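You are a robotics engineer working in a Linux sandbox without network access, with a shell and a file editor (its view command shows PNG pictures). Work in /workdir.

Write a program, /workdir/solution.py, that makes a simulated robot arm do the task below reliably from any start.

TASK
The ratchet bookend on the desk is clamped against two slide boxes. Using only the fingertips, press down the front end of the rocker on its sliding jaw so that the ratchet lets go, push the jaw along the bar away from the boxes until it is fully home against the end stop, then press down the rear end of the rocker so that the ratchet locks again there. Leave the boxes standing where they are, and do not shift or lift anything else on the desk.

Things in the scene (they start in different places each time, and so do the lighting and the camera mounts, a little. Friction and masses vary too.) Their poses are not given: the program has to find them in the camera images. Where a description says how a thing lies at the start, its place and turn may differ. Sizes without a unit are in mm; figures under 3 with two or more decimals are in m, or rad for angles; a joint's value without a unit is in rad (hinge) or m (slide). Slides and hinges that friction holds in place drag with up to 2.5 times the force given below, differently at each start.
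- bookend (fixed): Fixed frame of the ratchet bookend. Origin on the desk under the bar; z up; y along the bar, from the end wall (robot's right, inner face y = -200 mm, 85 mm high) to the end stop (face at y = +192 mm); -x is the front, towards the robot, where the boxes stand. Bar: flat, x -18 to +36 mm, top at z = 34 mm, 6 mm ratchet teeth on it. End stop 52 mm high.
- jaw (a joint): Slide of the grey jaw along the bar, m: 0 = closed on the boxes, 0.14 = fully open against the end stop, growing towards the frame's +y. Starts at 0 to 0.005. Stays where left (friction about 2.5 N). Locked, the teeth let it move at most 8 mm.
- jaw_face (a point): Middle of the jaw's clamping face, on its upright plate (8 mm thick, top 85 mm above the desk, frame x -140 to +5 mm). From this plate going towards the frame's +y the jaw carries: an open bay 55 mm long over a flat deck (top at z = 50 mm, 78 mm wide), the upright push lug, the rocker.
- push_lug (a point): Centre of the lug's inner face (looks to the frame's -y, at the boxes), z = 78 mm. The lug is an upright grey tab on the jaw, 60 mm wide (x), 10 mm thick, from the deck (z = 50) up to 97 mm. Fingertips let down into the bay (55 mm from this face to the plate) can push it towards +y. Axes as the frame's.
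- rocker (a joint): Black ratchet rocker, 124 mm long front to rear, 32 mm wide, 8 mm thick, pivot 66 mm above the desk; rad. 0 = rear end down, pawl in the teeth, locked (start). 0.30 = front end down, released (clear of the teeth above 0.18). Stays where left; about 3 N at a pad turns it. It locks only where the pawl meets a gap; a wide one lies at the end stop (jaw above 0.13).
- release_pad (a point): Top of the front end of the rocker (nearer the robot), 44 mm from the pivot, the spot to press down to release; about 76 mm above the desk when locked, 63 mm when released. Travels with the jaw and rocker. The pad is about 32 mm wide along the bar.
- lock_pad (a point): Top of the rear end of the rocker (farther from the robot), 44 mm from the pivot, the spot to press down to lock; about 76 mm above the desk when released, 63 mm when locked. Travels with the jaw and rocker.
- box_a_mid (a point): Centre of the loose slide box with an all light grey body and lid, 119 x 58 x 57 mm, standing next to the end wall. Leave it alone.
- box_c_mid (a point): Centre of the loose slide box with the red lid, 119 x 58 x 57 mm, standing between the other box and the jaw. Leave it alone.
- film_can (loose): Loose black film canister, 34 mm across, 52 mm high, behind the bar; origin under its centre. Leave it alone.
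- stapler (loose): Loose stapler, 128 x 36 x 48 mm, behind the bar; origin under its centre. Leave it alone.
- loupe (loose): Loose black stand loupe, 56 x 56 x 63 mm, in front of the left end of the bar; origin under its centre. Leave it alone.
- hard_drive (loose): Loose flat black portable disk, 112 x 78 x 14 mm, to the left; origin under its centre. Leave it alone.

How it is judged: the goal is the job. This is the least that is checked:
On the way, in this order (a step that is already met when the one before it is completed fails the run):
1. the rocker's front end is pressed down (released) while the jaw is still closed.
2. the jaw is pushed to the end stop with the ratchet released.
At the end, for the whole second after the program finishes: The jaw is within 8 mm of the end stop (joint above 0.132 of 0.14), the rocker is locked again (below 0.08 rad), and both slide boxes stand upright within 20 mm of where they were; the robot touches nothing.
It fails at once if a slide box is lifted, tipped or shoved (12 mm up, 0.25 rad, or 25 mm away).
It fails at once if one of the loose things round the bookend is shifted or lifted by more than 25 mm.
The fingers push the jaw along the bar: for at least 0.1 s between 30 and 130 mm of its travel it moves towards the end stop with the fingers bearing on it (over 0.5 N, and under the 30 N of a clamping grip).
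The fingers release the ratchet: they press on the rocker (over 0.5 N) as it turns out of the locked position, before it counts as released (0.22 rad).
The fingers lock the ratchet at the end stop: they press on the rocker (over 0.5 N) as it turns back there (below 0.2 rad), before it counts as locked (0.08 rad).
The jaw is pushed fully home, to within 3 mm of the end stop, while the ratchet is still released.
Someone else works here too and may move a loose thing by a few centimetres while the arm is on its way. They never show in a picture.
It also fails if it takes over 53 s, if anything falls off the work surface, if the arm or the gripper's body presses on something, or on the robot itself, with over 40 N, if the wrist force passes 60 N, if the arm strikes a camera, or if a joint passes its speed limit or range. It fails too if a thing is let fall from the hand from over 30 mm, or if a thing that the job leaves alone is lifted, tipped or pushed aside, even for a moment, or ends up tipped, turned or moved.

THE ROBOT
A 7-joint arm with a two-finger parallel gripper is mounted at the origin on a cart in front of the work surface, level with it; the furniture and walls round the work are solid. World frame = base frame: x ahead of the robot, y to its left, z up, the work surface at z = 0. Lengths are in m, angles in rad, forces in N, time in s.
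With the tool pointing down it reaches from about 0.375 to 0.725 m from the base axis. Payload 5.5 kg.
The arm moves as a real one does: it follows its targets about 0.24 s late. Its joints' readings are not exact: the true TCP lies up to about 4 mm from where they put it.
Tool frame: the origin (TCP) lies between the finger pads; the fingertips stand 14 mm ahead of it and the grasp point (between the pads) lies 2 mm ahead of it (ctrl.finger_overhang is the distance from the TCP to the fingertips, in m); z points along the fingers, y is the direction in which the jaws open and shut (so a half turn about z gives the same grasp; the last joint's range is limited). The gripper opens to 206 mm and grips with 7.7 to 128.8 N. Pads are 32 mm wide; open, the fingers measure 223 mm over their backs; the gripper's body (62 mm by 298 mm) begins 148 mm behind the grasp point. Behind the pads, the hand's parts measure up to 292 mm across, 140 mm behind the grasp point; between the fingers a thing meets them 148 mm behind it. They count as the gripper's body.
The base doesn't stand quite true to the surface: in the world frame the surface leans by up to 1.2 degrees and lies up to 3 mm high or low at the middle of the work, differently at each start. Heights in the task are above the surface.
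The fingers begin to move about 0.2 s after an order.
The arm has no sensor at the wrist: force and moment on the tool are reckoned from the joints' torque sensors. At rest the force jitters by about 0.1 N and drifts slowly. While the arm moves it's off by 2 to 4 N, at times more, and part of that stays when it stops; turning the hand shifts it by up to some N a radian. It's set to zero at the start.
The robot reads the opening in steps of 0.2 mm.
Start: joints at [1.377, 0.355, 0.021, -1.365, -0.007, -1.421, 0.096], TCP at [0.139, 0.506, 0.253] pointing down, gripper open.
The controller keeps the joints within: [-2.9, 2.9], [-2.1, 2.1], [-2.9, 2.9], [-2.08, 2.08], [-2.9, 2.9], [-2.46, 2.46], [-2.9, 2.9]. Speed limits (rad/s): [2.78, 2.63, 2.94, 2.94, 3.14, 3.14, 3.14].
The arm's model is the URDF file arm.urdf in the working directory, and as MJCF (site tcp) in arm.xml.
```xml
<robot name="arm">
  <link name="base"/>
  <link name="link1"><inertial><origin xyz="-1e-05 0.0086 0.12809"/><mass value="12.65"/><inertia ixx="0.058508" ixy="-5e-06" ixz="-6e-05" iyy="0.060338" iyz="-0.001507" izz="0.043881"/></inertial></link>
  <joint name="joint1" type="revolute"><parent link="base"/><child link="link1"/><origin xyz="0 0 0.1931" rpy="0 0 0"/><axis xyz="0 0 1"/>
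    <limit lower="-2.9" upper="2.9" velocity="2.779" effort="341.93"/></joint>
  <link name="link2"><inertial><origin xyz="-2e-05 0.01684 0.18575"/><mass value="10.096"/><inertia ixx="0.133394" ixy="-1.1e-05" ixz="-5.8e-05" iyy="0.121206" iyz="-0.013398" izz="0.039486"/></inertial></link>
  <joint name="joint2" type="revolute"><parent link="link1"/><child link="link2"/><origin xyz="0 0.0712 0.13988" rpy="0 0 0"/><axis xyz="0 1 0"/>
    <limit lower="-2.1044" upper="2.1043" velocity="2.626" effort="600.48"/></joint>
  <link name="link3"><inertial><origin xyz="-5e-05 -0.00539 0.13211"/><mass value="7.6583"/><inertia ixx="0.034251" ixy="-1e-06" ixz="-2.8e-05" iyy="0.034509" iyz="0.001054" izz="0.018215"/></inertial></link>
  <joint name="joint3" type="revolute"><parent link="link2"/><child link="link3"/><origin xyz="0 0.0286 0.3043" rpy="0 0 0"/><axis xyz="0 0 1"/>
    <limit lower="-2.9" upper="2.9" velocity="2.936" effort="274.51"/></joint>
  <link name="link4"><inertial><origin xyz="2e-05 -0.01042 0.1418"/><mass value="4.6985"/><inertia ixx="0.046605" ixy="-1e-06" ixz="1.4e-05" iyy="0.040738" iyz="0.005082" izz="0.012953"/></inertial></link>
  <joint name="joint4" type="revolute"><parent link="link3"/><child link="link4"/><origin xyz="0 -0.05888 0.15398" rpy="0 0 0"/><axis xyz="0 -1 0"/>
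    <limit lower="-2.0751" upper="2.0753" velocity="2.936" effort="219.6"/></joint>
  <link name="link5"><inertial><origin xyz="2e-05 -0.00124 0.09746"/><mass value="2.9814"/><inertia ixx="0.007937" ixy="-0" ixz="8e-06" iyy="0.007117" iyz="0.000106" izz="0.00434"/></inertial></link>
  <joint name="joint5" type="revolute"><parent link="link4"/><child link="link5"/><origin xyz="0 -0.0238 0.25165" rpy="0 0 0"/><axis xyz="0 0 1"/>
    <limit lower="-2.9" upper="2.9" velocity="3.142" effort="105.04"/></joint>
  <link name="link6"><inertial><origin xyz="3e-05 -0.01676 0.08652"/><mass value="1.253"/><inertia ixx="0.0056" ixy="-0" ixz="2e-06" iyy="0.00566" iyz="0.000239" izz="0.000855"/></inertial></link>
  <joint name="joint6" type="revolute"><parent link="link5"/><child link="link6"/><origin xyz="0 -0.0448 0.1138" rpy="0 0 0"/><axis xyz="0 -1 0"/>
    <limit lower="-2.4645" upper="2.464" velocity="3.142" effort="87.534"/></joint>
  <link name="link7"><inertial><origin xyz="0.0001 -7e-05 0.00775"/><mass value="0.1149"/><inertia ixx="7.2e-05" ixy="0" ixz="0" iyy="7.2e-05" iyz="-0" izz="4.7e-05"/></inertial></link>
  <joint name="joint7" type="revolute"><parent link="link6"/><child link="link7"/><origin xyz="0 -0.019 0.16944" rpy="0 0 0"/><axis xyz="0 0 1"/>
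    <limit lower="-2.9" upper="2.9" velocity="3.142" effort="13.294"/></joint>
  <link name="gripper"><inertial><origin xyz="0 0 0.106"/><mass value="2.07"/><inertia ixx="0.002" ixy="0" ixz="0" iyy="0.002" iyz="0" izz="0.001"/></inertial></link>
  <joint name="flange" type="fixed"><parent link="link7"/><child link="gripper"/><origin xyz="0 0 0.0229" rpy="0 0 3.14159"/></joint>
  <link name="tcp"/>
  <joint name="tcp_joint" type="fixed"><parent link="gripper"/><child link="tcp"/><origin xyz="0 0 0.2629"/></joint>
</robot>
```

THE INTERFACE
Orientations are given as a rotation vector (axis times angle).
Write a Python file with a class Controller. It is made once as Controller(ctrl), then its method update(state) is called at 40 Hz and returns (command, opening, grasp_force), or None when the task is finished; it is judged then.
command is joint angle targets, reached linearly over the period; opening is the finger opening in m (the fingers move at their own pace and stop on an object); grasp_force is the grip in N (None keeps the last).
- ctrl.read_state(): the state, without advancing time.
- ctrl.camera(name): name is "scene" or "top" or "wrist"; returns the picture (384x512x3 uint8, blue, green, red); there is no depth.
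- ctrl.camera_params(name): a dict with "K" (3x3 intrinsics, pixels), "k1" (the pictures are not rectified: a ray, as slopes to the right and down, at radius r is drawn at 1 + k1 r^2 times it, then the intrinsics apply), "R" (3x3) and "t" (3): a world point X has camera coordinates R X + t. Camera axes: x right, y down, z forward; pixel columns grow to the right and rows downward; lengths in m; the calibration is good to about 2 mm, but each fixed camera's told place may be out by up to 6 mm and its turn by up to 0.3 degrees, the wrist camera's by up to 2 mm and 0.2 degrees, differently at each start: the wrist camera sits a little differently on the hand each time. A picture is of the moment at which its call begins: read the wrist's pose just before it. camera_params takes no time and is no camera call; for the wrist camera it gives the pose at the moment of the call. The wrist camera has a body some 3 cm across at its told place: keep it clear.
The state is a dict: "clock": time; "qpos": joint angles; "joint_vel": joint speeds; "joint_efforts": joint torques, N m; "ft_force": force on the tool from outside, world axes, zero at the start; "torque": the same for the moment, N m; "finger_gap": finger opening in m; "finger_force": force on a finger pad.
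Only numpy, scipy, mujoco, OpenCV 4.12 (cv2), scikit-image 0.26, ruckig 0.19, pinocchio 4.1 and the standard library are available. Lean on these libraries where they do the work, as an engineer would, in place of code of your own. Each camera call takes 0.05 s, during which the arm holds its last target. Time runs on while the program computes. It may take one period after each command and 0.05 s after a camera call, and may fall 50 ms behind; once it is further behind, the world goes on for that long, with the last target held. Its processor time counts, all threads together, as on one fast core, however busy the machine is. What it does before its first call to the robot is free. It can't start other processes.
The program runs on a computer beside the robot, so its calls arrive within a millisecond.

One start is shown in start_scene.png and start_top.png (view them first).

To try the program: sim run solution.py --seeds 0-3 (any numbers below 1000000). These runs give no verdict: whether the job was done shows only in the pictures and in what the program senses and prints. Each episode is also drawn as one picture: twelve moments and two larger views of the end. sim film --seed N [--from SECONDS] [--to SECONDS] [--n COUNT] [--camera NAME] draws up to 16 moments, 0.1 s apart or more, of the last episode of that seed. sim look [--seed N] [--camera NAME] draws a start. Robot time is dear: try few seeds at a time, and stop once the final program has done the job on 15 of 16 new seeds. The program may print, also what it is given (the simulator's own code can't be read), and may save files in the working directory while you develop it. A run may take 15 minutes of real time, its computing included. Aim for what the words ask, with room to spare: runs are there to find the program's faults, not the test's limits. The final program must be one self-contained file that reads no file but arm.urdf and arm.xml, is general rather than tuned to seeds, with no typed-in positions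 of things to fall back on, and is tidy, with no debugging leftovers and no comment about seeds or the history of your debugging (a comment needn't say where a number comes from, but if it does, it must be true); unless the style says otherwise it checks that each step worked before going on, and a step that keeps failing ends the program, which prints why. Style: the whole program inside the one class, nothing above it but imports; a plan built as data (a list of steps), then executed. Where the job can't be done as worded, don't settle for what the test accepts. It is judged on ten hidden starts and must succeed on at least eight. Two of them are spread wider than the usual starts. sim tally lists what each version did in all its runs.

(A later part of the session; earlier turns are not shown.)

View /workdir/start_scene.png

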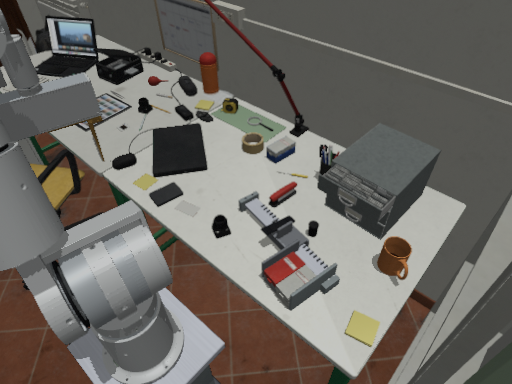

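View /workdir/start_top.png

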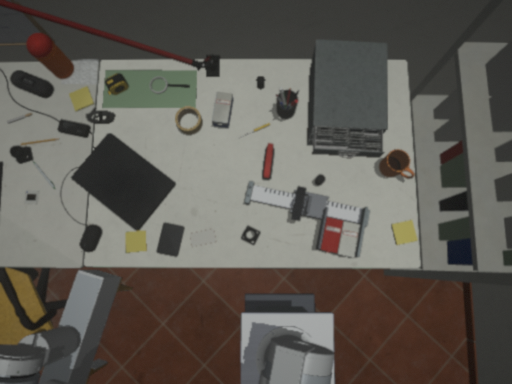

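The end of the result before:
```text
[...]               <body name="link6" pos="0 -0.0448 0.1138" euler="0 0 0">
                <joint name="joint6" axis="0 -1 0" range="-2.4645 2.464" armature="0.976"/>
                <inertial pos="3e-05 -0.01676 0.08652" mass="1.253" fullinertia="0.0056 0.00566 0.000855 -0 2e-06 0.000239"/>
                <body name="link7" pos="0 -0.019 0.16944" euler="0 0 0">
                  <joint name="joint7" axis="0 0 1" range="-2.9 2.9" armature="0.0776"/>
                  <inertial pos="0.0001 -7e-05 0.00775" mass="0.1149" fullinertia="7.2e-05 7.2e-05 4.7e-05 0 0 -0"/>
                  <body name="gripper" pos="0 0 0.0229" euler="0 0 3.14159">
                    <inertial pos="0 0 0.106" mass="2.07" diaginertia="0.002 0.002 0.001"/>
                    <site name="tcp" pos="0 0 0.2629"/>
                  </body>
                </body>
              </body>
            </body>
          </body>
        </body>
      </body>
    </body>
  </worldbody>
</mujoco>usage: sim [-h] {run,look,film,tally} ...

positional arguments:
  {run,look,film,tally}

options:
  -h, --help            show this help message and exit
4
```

```bash
cd /workdir; sim run --help; sim look --help; sim film --help; ls pics; for s in 1 2 3 4 5 6; do sim look --seed $s --camera top; done; sim look --seed 1 --camera wrist; ls pics
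```

```bash
cd /workdir; python3 -c "
import cv2
a=cv2.imread('start_top.png')[130:280,220:420];b=cv2.imread('start_scene.png')[170:320,190:390]
import numpy as np
cv2.imwrite('/tmp/z.png',cv2.resize(np.vstack([a,b]),None,fx=5,fy=5,interpolation=cv2.INTER_CUBIC))"
```

View /tmp/z.png

```text
usage: sim run [-h] [--seeds SEEDS] [--film] program

positional arguments:
  program

options:
  -h, --help     show this help message and exit
  --seeds SEEDS
  --film
usage: sim look [-h] [--seed SEED] [--camera CAMERA]

options:
  -h, --help       show this help message and exit
  --seed SEED
  --camera CAMERA
usage: sim film [-h] [--seed SEED] [--from START] [--to STOP] [--n N]
                [--camera CAMERA]

options:
  -h, --help       show this help message and exit
  --seed SEED
  --from START
  --to STOP
  --n N
  --camera CAMERA
picture: /workdir/pics/look_1.png
picture: /workdir/pics/look_2.png
picture: /workdir/pics/look_3.png
picture: /workdir/pics/look_4.png
picture: /workdir/pics/look_5.png
picture: /workdir/pics/look_6.png
picture: /workdir/pics/look_7.png
look_1.png
look_2.png
look_3.png
look_4.png
look_5.png
look_6.png
look_7.png
```

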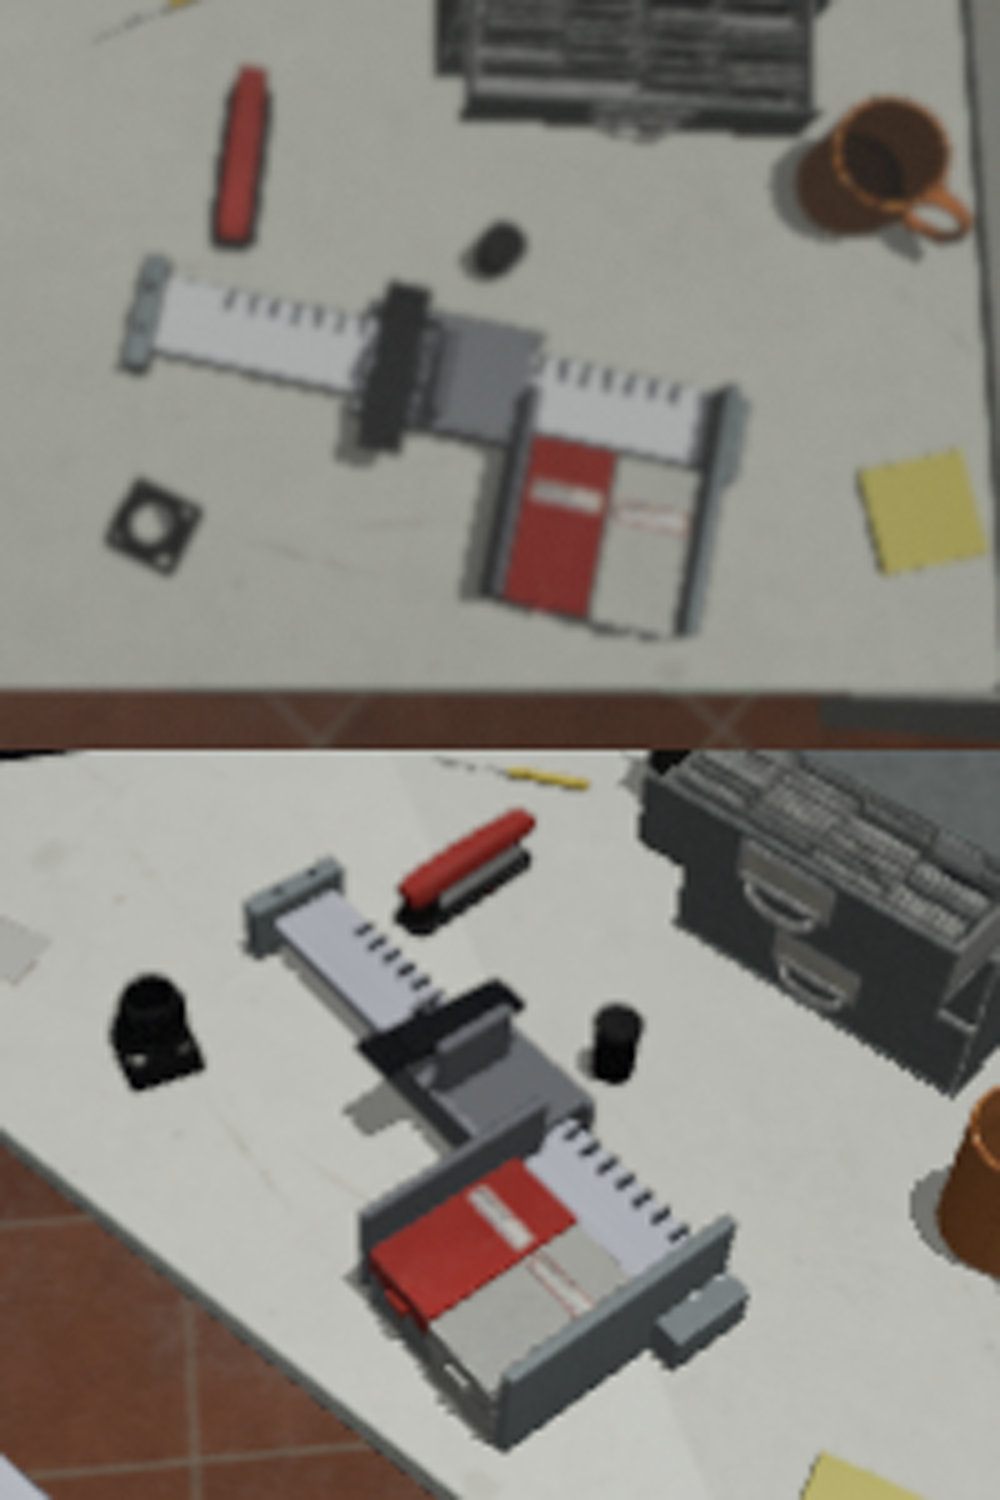

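```bash
cd /workdir; python3 -c "
import cv2,numpy as np
im=[cv2.imread(f'pics/look_{i}.png') for i in range(1,8)]
print([i.shape for i in im])
im=[cv2.resize(i,(640,480)) for i in im]
im+= [im[0]*0]*2
cv2.imwrite('/tmp/z.png',np.vstack([np.hstack(im[i:i+3]) for i in (0,3,6)]))"
```

View /tmp/z.png

```text
[(384, 512, 3), (384, 512, 3), (384, 512, 3), (384, 512, 3), (384, 512, 3), (384, 512, 3), (384, 512, 3)]
```

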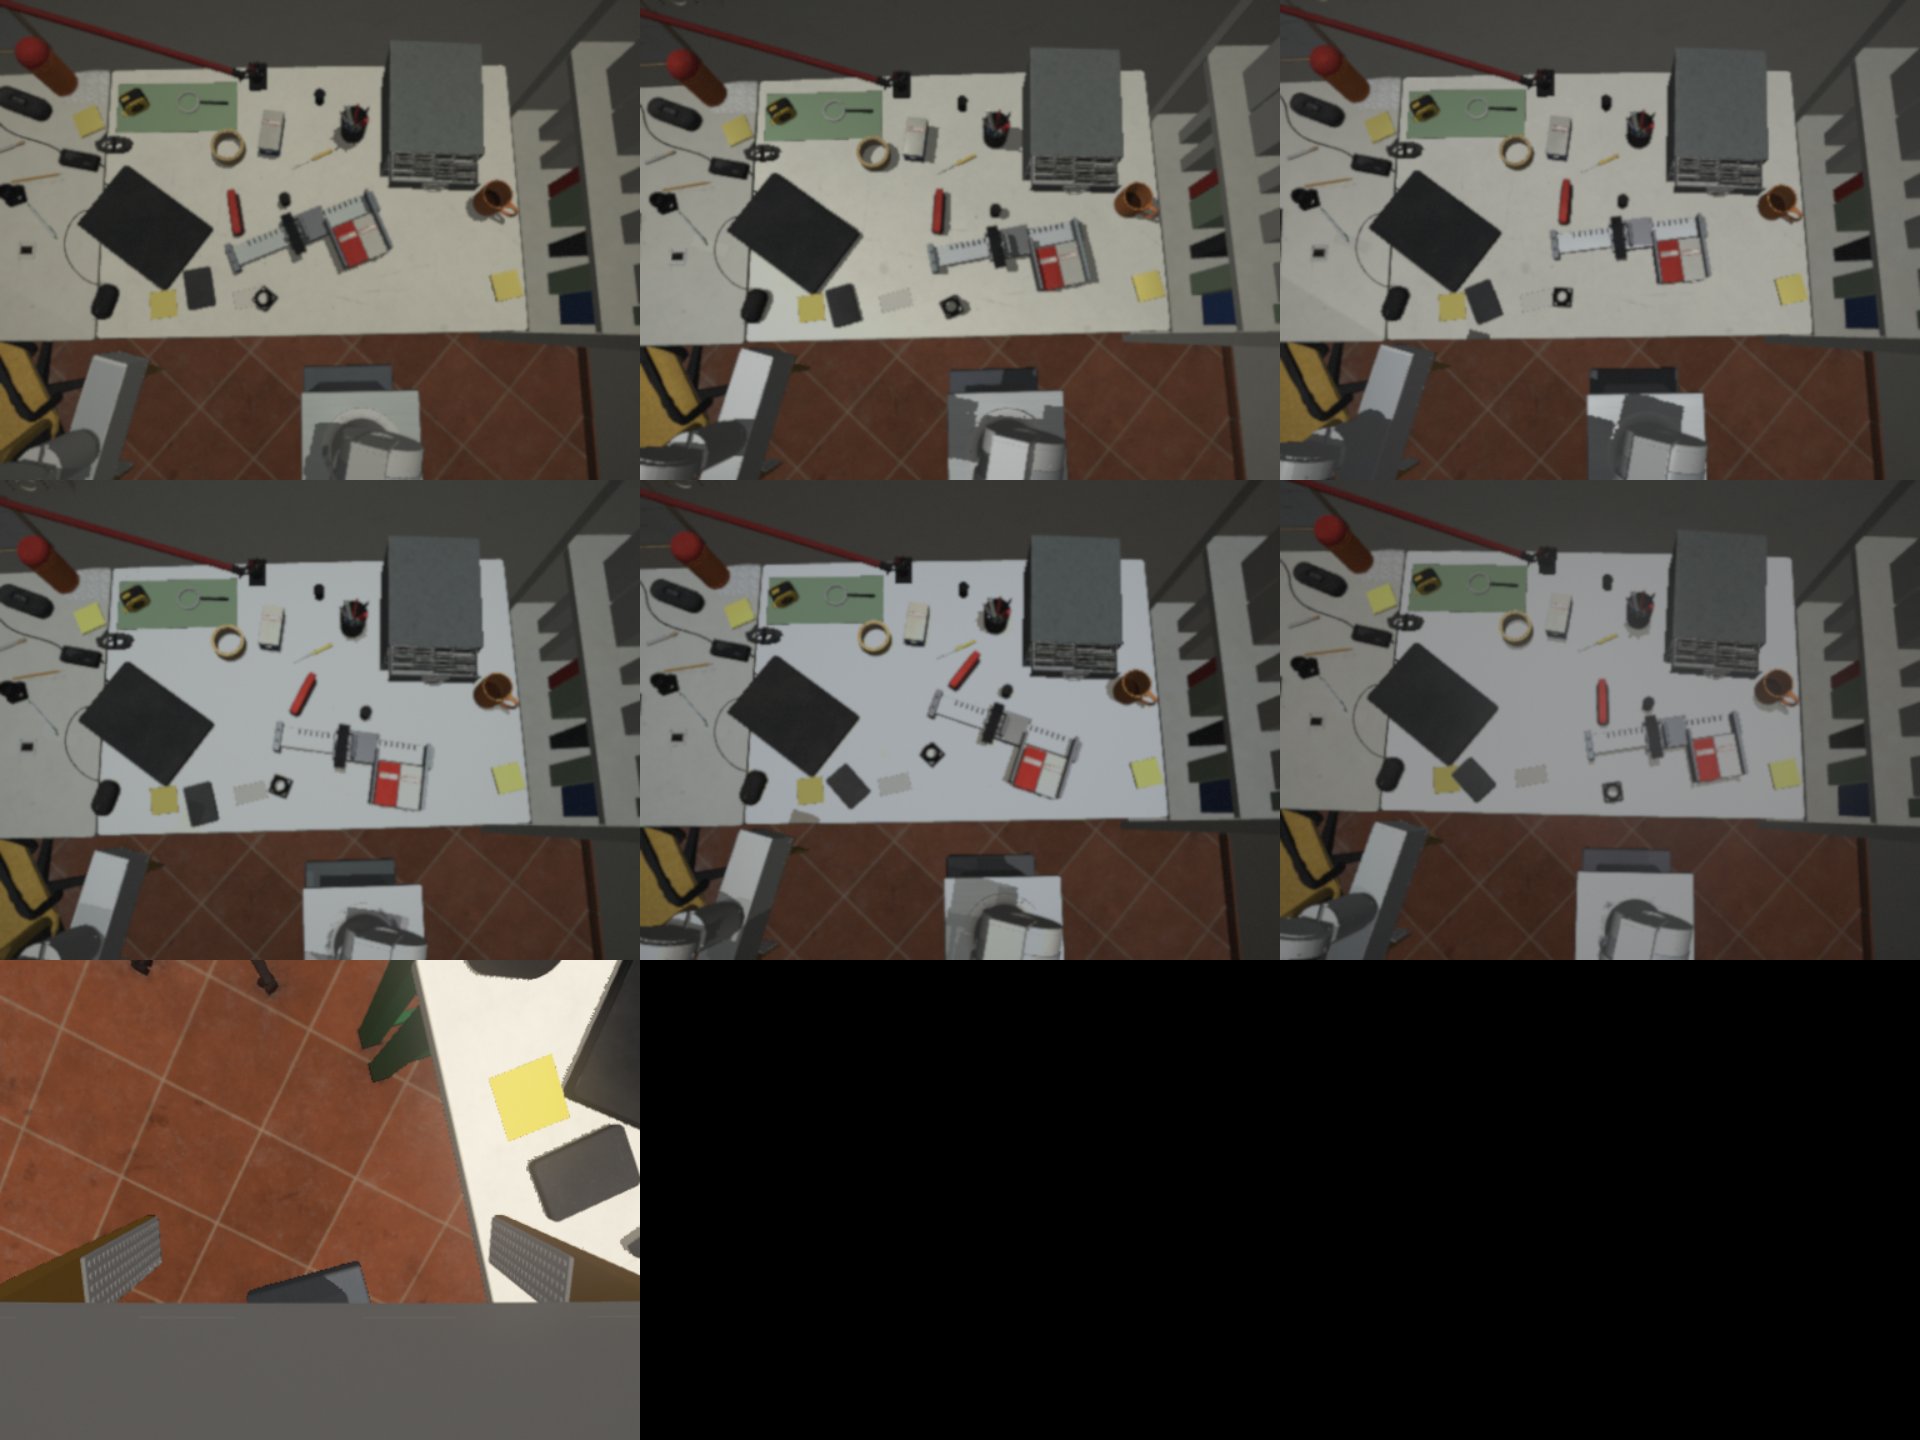

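```bash
cd /workdir; mkdir -p dev; cat > dev/p0.py <<'E'
import numpy as np, pickle
class Controller:
    def __init__(s,c):
        s.c=c; print([a for a in dir(c) if not a.startswith('_')], c.finger_overhang)
    def update(s,st):
        d={n:(s.c.camera_params(n),s.c.camera(n)) for n in ('top','scene','wrist')}
        print(st)
        for n in d: print(n,d[n][0], -np.array(d[n][0]['R']).T@d[n][0]['t'])
        pickle.dump((st,d),open('dev/p0.pkl','wb'))
        return None
E
sim run dev/p0.py --seeds 1
python3 -c "
import pickle,mujoco,numpy as np
np.set_printoptions(precision=4,suppress=True)
st,d=pickle.load(open('dev/p0.pkl','rb'))
m=mujoco.MjModel.from_xml_path('arm.xml');D=mujoco.MjData(m);D.qpos[:]=st['qpos'];mujoco.mj_forward(m,D)
R=D.site_xmat[0].reshape(3,3);p=D.site_xpos[0];print(R,p);print(D.xpos)
c=d['wrist'][0];Rc=np.array(c['R']);print(R.T@Rc.T,R.T@(-Rc.T@c['t']-p))"
```

```text
seed 1: ran (1.45 s)
  peaks (forces smoothed over 0.04 s; joint_speed as a share of its limit): {'wrist_N': 0.08, 'joint_speed': 0.0}
  printed:
    ['PlanningError', 'camera', 'camera_params', 'finger_overhang', 'read_state'] 0.014
    {'clock': 0.0, 'qpos': array([ 1.37751304,  0.35517675,  0.02126736, -1.36593144, -0.0073274 ,
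           -1.42149835,  0.09549721]), 'joint_vel': array([-0.0021317 , -0.00015449,  0.00279341,  0.00182802,  0.00156161,
            0.00221407,  0.00123209]), 'joint_efforts': array([-1.13701891e+00, -6.37047066e+01, -4.11994888e+00,  3.79537895e+01,
           -2.24323639e+00,  4.88594874e-02,  5.75090521e-03]), 'ft_force': array([0., 0., 0.]), 'torque': array([ 0.00354177, -0.00810342,  0.00239748]), 'finger_force': 0.0, 'finger_gap': 0.205632}
    top {'K': array([[391.03932272,   0.        , 260.20143976],
           [  0.        , 391.03932272, 198.10574292],
           [  0.        ,   0.        ,   1.        ]]), 'k1': -0.0370459680187187, 'R': array([[-0.01900787, -0.99980606,  0.00515138],
           [-0.98980747,  0.01808996, -0.14125835],
           [ 0.14113777, -0.00778389, -0.98995936]]), 't': array([0.10293464, 0.53443319, 1.30532186])} [0.34671232 0.10340729 1.36717849]
    scene {'K': array([[359.63903017,   0.        , 254.88912795],
           [  0.        , 359.63903017, 191.89428666],
           [  0.        ,   0.        ,   1.        ]]), 'k1': -0.030646542782583105, 'R': array([[ 0.68992956, -0.72374298, -0.01390312],
           [-0.53306399, -0.49497764, -0.68617776],
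           [ 0.4897346 ,  0.48082557, -0.72730103]]), 't': array([-0.31792494,  0.40776093,  0.96473711])} [-0.03575667 -0.49213367  0.97703062]
    wrist {'K': array([[337.85432899,   0.        , 256.37497751],
           [  0.        , 337.85432899, 196.30865174],
           [  0.        ,   0.        ,   1.        ]]), 'k1': -0.02179497171614181, 'R': array([[ 9.64558628e-01, -2.63868137e-01,  5.08637281e-04],
           [-2.59365353e-01, -9.47740768e-01,  1.85787648e-01],
           [-4.85413843e-02, -1.79335002e-01, -9.82589788e-01]]), 't': array([0.00367912, 0.49171826, 0.59608237])} [0.15292062 0.57389068 0.4943474 ]
1 run
[[ 0.2646  0.9644 -0.0003]
 [ 0.9644 -0.2646 -0.0009]
 [-0.0009 -0.0001 -1.    ]] [0.1387 0.506  0.2521]
[[ 0.      0.      0.    ]
 [ 0.      0.      0.1931]
 [-0.0699  0.0137  0.333 ]
 [-0.0776  0.123   0.6183]
 [-0.0093  0.1654  0.7622]
 [ 0.0567  0.4064  0.7244]
 [ 0.1202  0.5096  0.7073]
 [ 0.1388  0.5062  0.5379]
 [ 0.1388  0.5062  0.515 ]]
[[ 0.0007 -0.9828 -0.1849]
 [ 1.      0.0006  0.0007]
 [-0.0006 -0.1849  0.9828]] [ 0.069  -0.0043 -0.2423]
```

```bash
cd /workdir; cat > dev/p1.py <<'E'
import numpy as np, pickle, mujoco, cv2
from scipy.spatial.transform import Rotation as Rot
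class Controller:
    def __init__(s,c):
        s.c=c; s.m=mujoco.MjModel.from_xml_path('arm.xml'); s.d=mujoco.MjData(s.m); s.g=None; s.shots=[]; s.op=0.206; s.log=[]
    def fk(s,q):
        s.d.qpos[:]=q; mujoco.mj_kinematics(s.m,s.d); mujoco.mj_comPos(s.m,s.d)
        return s.d.site_xpos[0].copy(), s.d.site_xmat[0].reshape(3,3).copy()
    def ik(s,p,yaw,q):
        R=Rot.from_euler('z',yaw).as_matrix()@np.diag([1,-1,-1.]); q=q.copy(); J=np.zeros((6,7))
        for i in range(50):
            pp,RR=s.fk(q); e=np.r_[p-pp,Rot.from_matrix(R@RR.T).as_rotvec()]
            if np.abs(e).max()<1e-6: break
            mujoco.mj_jacSite(s.m,s.d,J[:3],J[3:],0); J[:,2]=0
            dq=J.T@np.linalg.solve(J@J.T+1e-5*np.eye(6),e); q+=dq*min(1,.3/np.abs(dq).max())
        return q
    def go(s,p,yaw,T):
        q0=s.q.copy(); q1=s.ik(np.array(p),yaw,q0); print(q1.round(2)); n=int(T*40)
        for i in range(1,n+1):
            u=i/n; s.q=q0+(q1-q0)*(10*u**3-15*u**4+6*u**5); yield
        for i in range(28): yield
    def shot(s,*names):
        for n in names:
            st=s.c.read_state(); s.shots.append((n,s.c.camera_params(n),s.c.camera(n),st))
    def run(s):
        s.shot('top','scene')
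        yield from s.go([.55,.12,.25],0.36,2.5); s.shot('wrist')
        yield from s.go([.52,.10,.15],0.36,1); s.shot('wrist','scene')
        yield from s.go([.46,.08,.15],0.36,1); s.shot('wrist')
        yield from s.go([.48,.22,.15],0.36,1); s.shot('wrist')
        yield from s.go([.56,-.04,.15],0.36,1); s.shot('wrist')
        yield from s.go([.62,.14,.15],0.36,1); s.shot('wrist')
        s.op=0
        yield from s.go([.52,.10,.15],0.36,1); s.shot('wrist')
        for i in range(40): yield
        s.shot('wrist','scene','top')
        pickle.dump((s.shots,s.log),open('dev/p1.pkl','wb'))
    def update(s,st):
        if s.g is None: s.q=st['qpos'].copy(); s.g=s.run()
        s.log.append((st,s.q.copy()))
        try: next(s.g)
        except StopIteration: return None
        return s.q,s.op,30
E
python3 -c "
import pickle,numpy as np,cv2
st,d=pickle.load(open('dev/p0.pkl','rb'))
c,im=d['top']
def bp(u,v,z):
    r=c['R'].T@np.linalg.inv(c['K'])@[u,v,1];o=-c['R'].T@c['t'];return o+r*(z-o[2])/r[2]
print(bp(294*.8,232*.8,.075),bp(232*.8,258*.8,.05),bp(372*.8,205*.8,.08))"
```

```text
[0.57480706 0.17623838 0.075     ] [0.51073299 0.34637175 0.05      ] [ 0.64395607 -0.03488372  0.08      ]
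```

```bash
cd /workdir; sed -i 's/\[.55,.12,.25\]/[.56,.14,.25]/; s/\[.52,.10,.15\]/[.55,.13,.15]/g; s/\[.46,.08,.15\]/[.47,.10,.15]/; s/\[.48,.22,.15\]/[.52,.28,.15]/; s/\[.56,-.04,.15\]/[.59,-.0,.2]/; s/\[.62,.14,.15\]/[.63,.17,.15]/' dev/p1.py; sim run dev/p1.py --seeds 1; python3 -c "
import pickle,numpy as np,cv2
sh,log=pickle.load(open('dev/p1.pkl','rb'))
w=[s[2] for s in sh if s[0]=='wrist']
print(len(w))
for k in (0,1):
  cv2.imwrite(f'/tmp/w{k}.png',cv2.resize(np.vstack([np.hstack(w[4*k:4*k+2]),np.hstack(w[4*k+2:4*k+4])]),None,fx=1.8,fy=1.8,interpolation=cv2.INTER_CUBIC))
cv2.imwrite('/tmp/z.png',cv2.resize(sh[-2][2],None,fx=3,fy=3,interpolation=cv2.INTER_CUBIC))
"
```

View /tmp/w0.png

View /tmp/w1.png

View /tmp/z.png

```text
seed 1: ran (16.35 s)
  peaks (forces smoothed over 0.04 s; joint_speed as a share of its limit): {'wrist_N': 3.2, 'joint_speed': 0.31}
  printed:
    [ 0.31  0.47  0.02 -1.19 -0.01 -1.48 -0.03]
    [ 0.3   0.5   0.02 -1.43 -0.01 -1.21 -0.04]
    [ 0.29  0.33  0.02 -1.7  -0.01 -1.11 -0.05]
    [ 0.56  0.55  0.02 -1.35 -0.01 -1.24  0.22]
    [ 0.07  0.52  0.02 -1.25 -0.01 -1.37 -0.27]
    [ 0.32  0.69  0.02 -1.1  -0.01 -1.35 -0.02]
    [ 0.3   0.5   0.02 -1.43 -0.01 -1.21 -0.04]
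seed 1 drawn, picture: /workdir/pics/film_2_1.png
1 run
8
```

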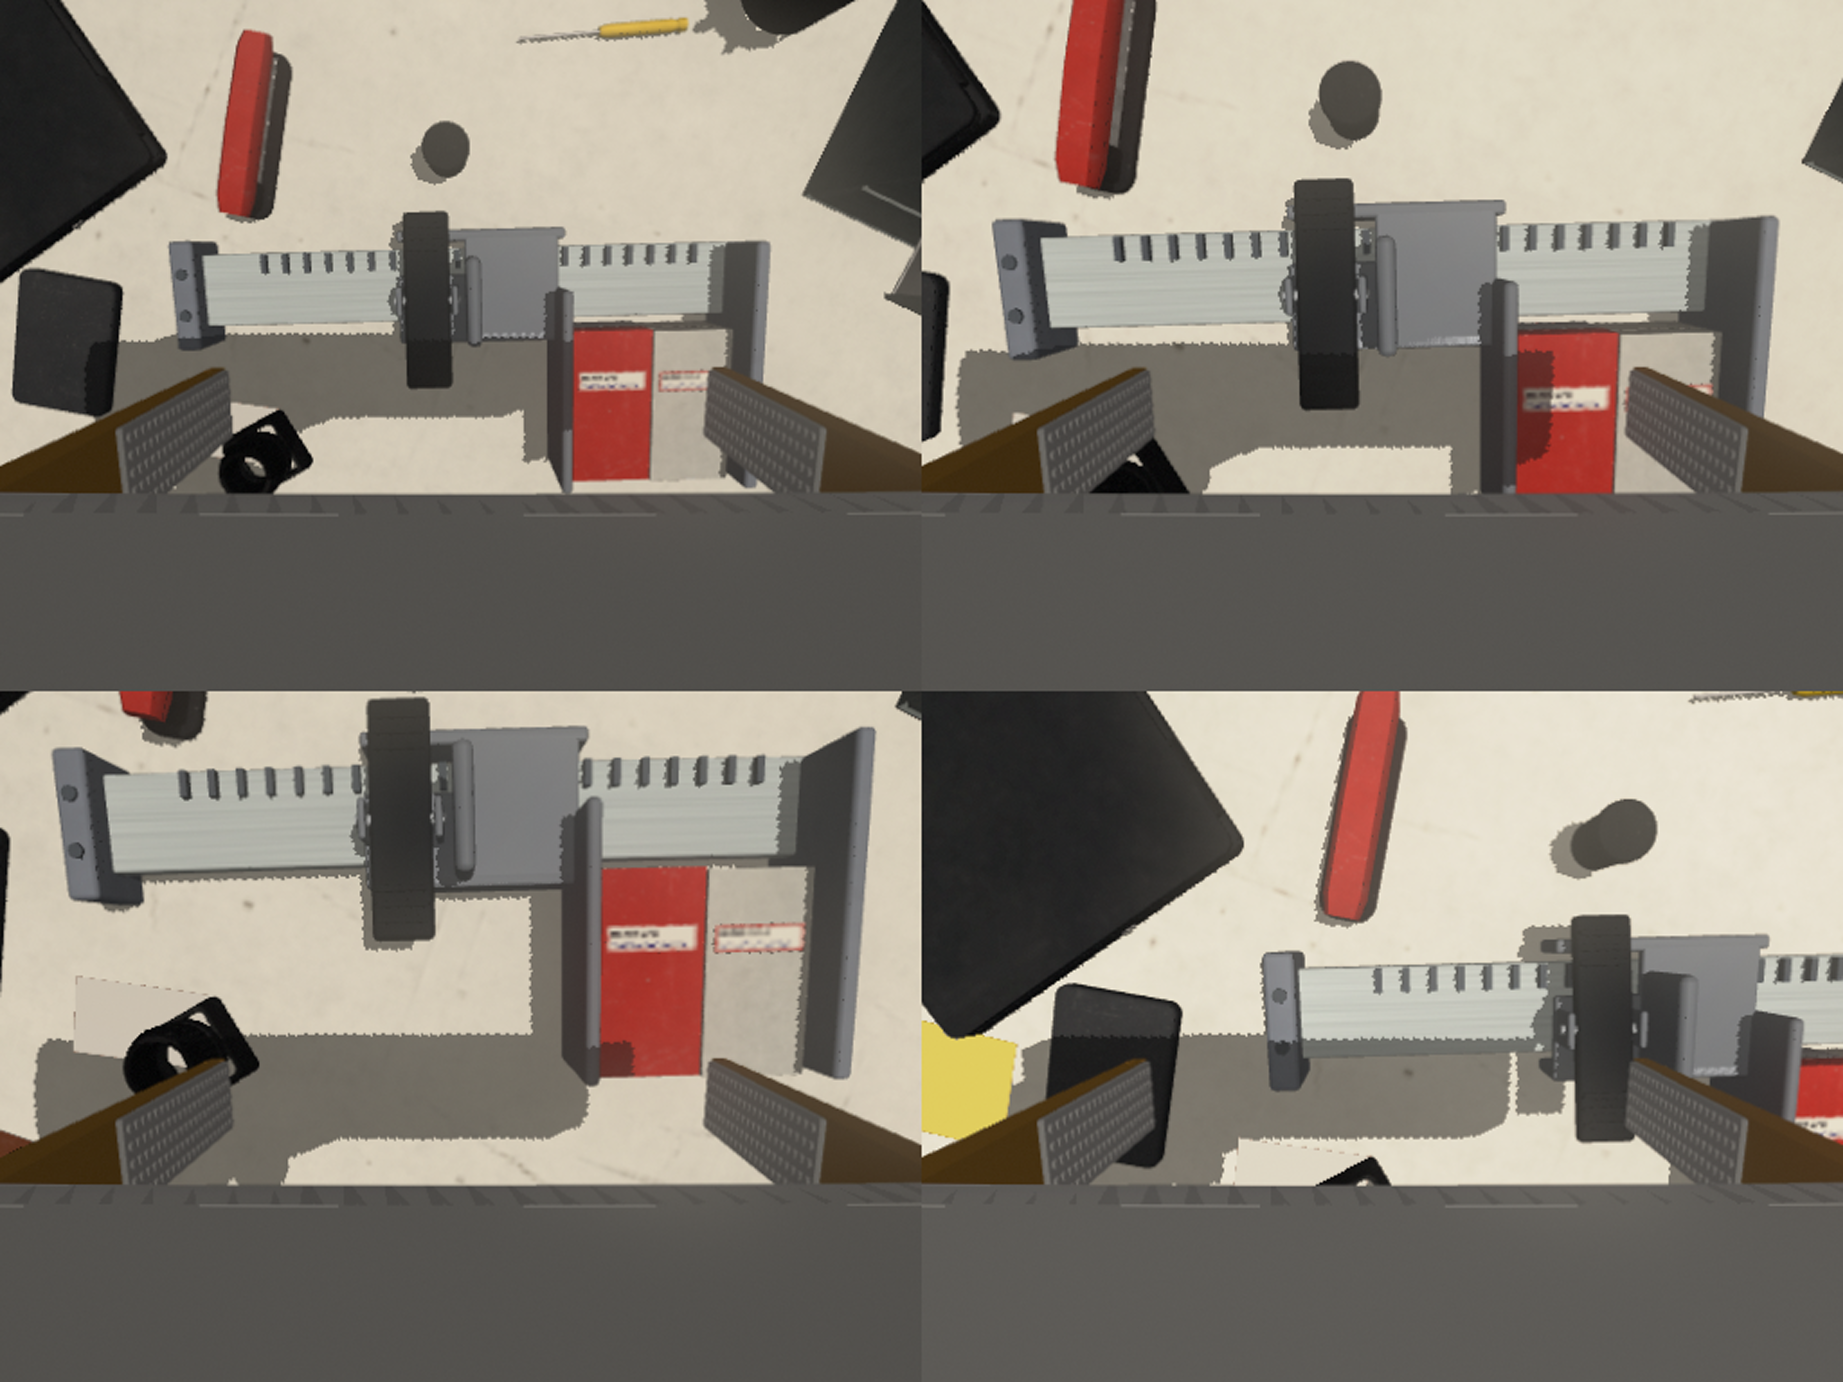

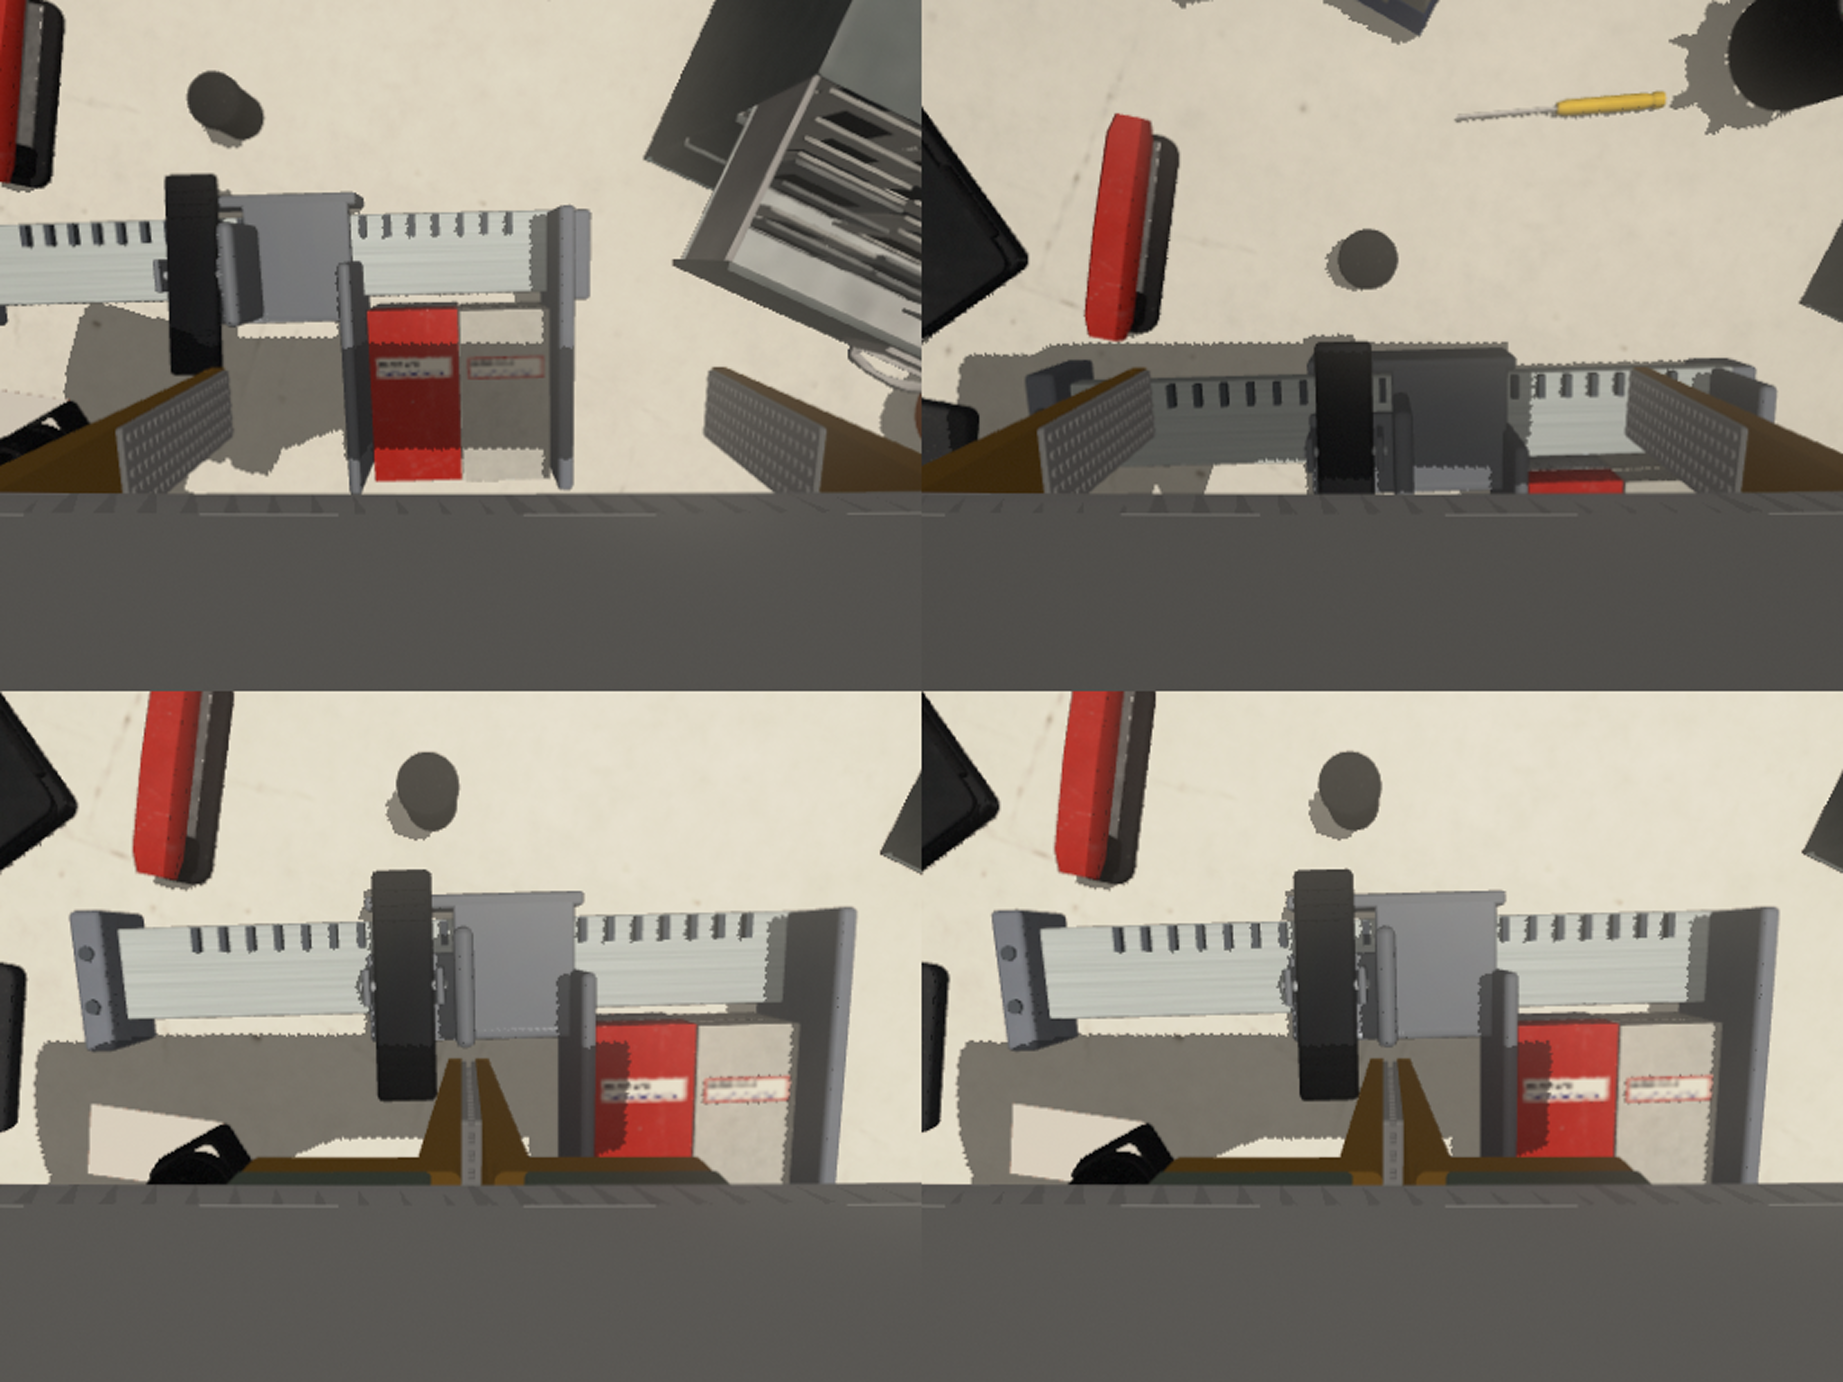

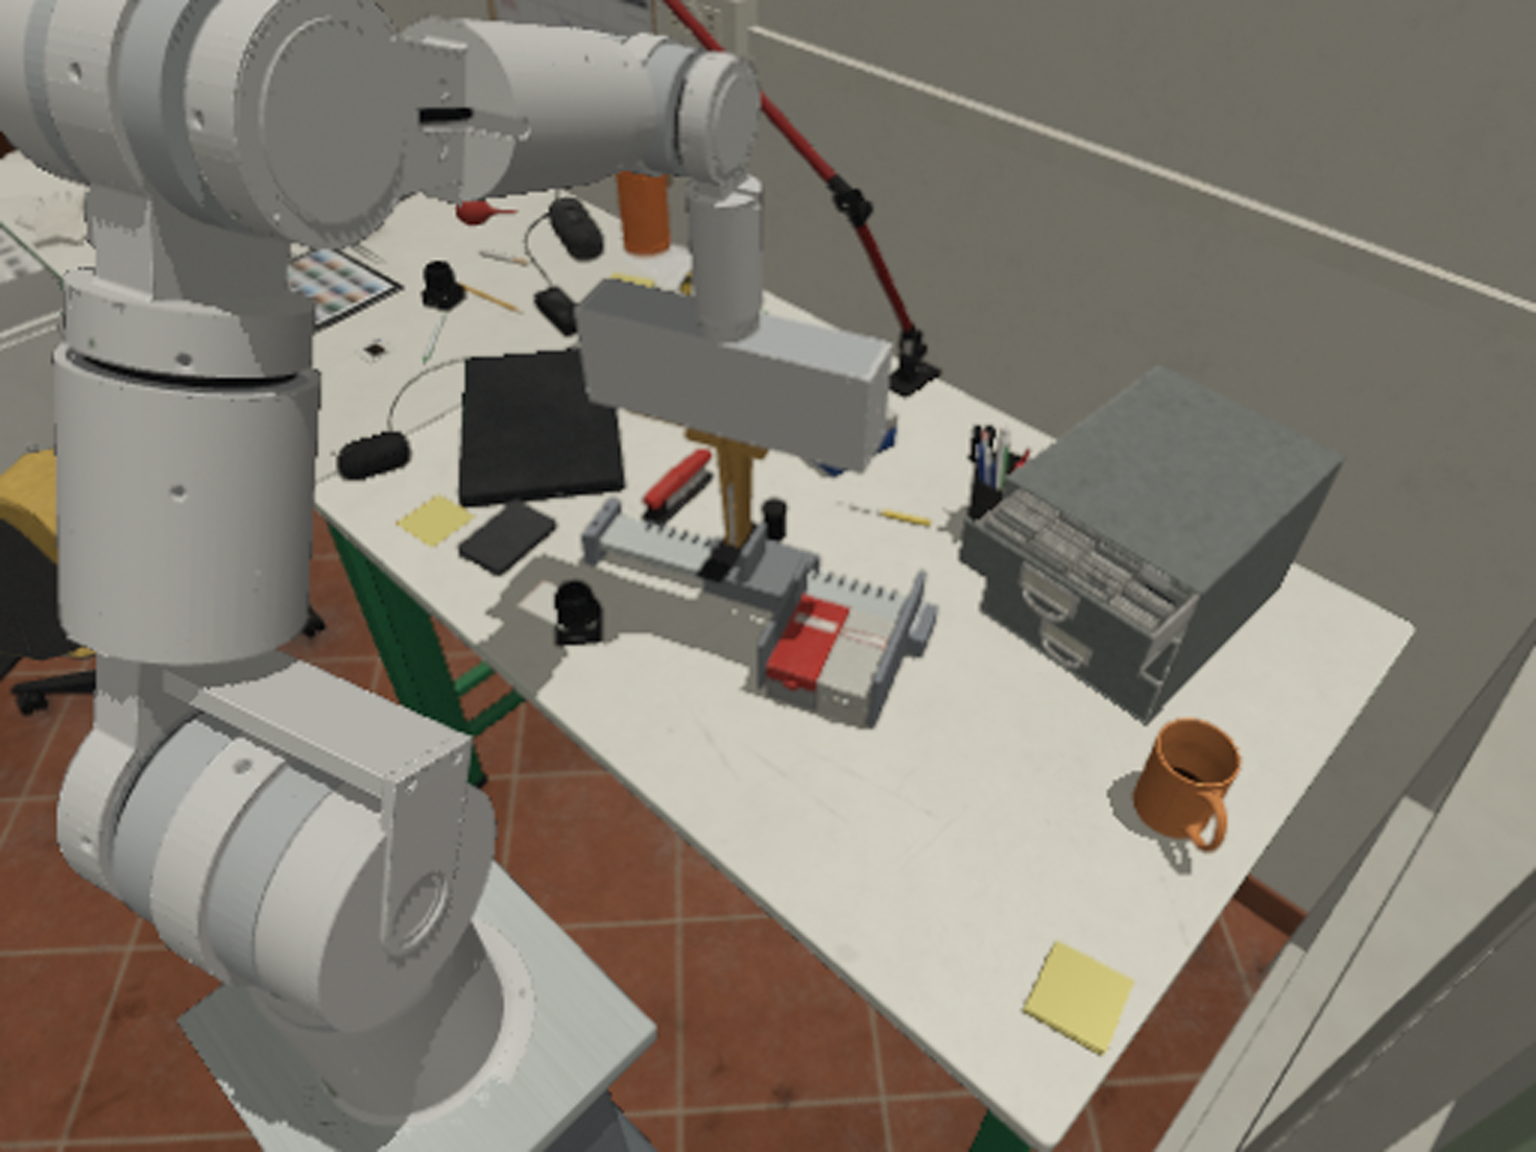

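```bash
cd /workdir; cat > dev/geo.py <<'E'
import pickle,numpy as np,cv2
from scipy.optimize import least_squares
from scipy.spatial.transform import Rotation as Rot
np.set_printoptions(precision=1,suppress=True,linewidth=150)
sh,log=pickle.load(open('dev/p1.pkl','rb'))
W=[s for s in sh if s[0]=='wrist']
def proj(c,X):
    Y=X@c['R'].T+c['t'];n=Y[...,:2]/Y[...,2:];n=n*(1+c['k1']*(n**2).sum(-1,keepdims=True));return n*c['K'][0,0]+c['K'][:2,2]
def tri(obs):
    r=least_squares(lambda X:np.concatenate([proj(W[i][1],X)-((np.array(p)-[921.6*(i%2),691.2*((i%4)//2)]+.5)/1.8-.5) for i,p in obs.items()]),[.5,.1,.05])
    return r.x,np.abs(r.fun).max()
P=dict(screwA={0:(181,274),1:(1009,262),2:(69,793),3:(1279,996)},screwB={0:(185,316),1:(1016,316),2:(76,850),3:(1282,1048)},
barRL={0:(204,255),1:(1041,238),2:(104,775),3:(1300,968)},barFL={0:(208,325),1:(1048,327),2:(112,872)},
rockRL={0:(403,212),1:(1294,180),2:(367,699),3:(1571,915),4:(164,175)},rockRR={0:(448,212),1:(1353,179),2:(429,698),3:(1630,914),4:(216,174)},
rockFL={0:(407,388),1:(1300,409),2:(374,940),3:(1577,1141),4:(171,374)},rockFR={0:(452,387),1:(1359,408),2:(435,939)},
lugR={0:(474,257),1:(1386,237),2:(463,741),3:(1688,976),4:(226,223)},lugF={0:(475,344),1:(1388,354),2:(466,870),4:(230,324)},
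wallR={0:(763,241),1:(1771,216),2:(867,728),4:(568,206)},wallF={0:(750,487),2:(843,1078),4:(566,489)},
redRR={0:(653,329),1:(1618,331),2:(706,867),4:(458,309)},redFR={0:(648,479),2:(701,1076),4:(461,478)},
plateR={0:(567,290),1:(1511,282),2:(595,798),3:(1796,1018),4:(345,263)},
deckRR={0:(564,227),1:(1505,200),2:(587,727),3:(1768,935),4:(356,193)},
t0={0:(264,264),1:(1118,248),2:(183,784),3:(1377,979),4:(25,235)},tn={0:(693,253),1:(1670,234),2:(760,769),4:(508,222)})
X={k:tri(v) for k,v in P.items()}
if __name__=='__main__':
  d=X['t0'][0]-X['tn'][0];yaw=np.arctan2(-d[0],d[1]);print(yaw,d*1000);R=Rot.from_euler('z',yaw).as_matrix()
  o=X['barRL'][0]-R@[.036,.192,.034];print(o*1000)
  for k,(x,e) in X.items(): print(k,R.T@(x-o)*1000,round(e,1))
E
python3 dev/geo.py; python3 -c "
import pickle,numpy as np,cv2
sh,log=pickle.load(open('dev/p1.pkl','rb'))
w=[s[2] for s in sh if s[0]=='wrist']
cv2.imwrite('/tmp/z.png',cv2.resize(w[2][:230],None,fx=3.8,fy=3.8,interpolation=cv2.INTER_CUBIC))
"
```

View /tmp/z.png

```text
0.38477870619917764 [-120.1  296.5   -0.9]
[583.  154.6  -1.1]
screwA [ 22.6 201.8  52.8] 0.6
screwB [ -7.3 201.5  53.7] 0.7
barRL [ 36. 192.  34.] 1.2
barFL [-17.2 194.3  34.1] 0.7
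rockRL [62.4 39.6 56.3] 1.2
rockRR [62.   7.6 56.3] 1.4
rockFL [-59.3  39.1  76.7] 1.1
rockFR [-59.8   7.6  75.8] 0.4
lugR [30.9 -9.1 91.1] 1.1
lugF [-27.1  -8.6  95.6] 0.8
wallR [  36.6 -204.9   80. ] 1.1
wallF [-136.6 -204.4   85.5] 0.5
redRR [ -25.2 -139.5   53.7] 1.0
redFR [-139.3 -139.    59.8] 0.5
plateR [  6.6 -73.1  80.2] 1.1
deckRR [ 49.5 -76.   45.7] 1.1
t0 [ 28.6 146.5  36.7] 1.2
tn [  28.6 -173.3   37.6] 0.4
```

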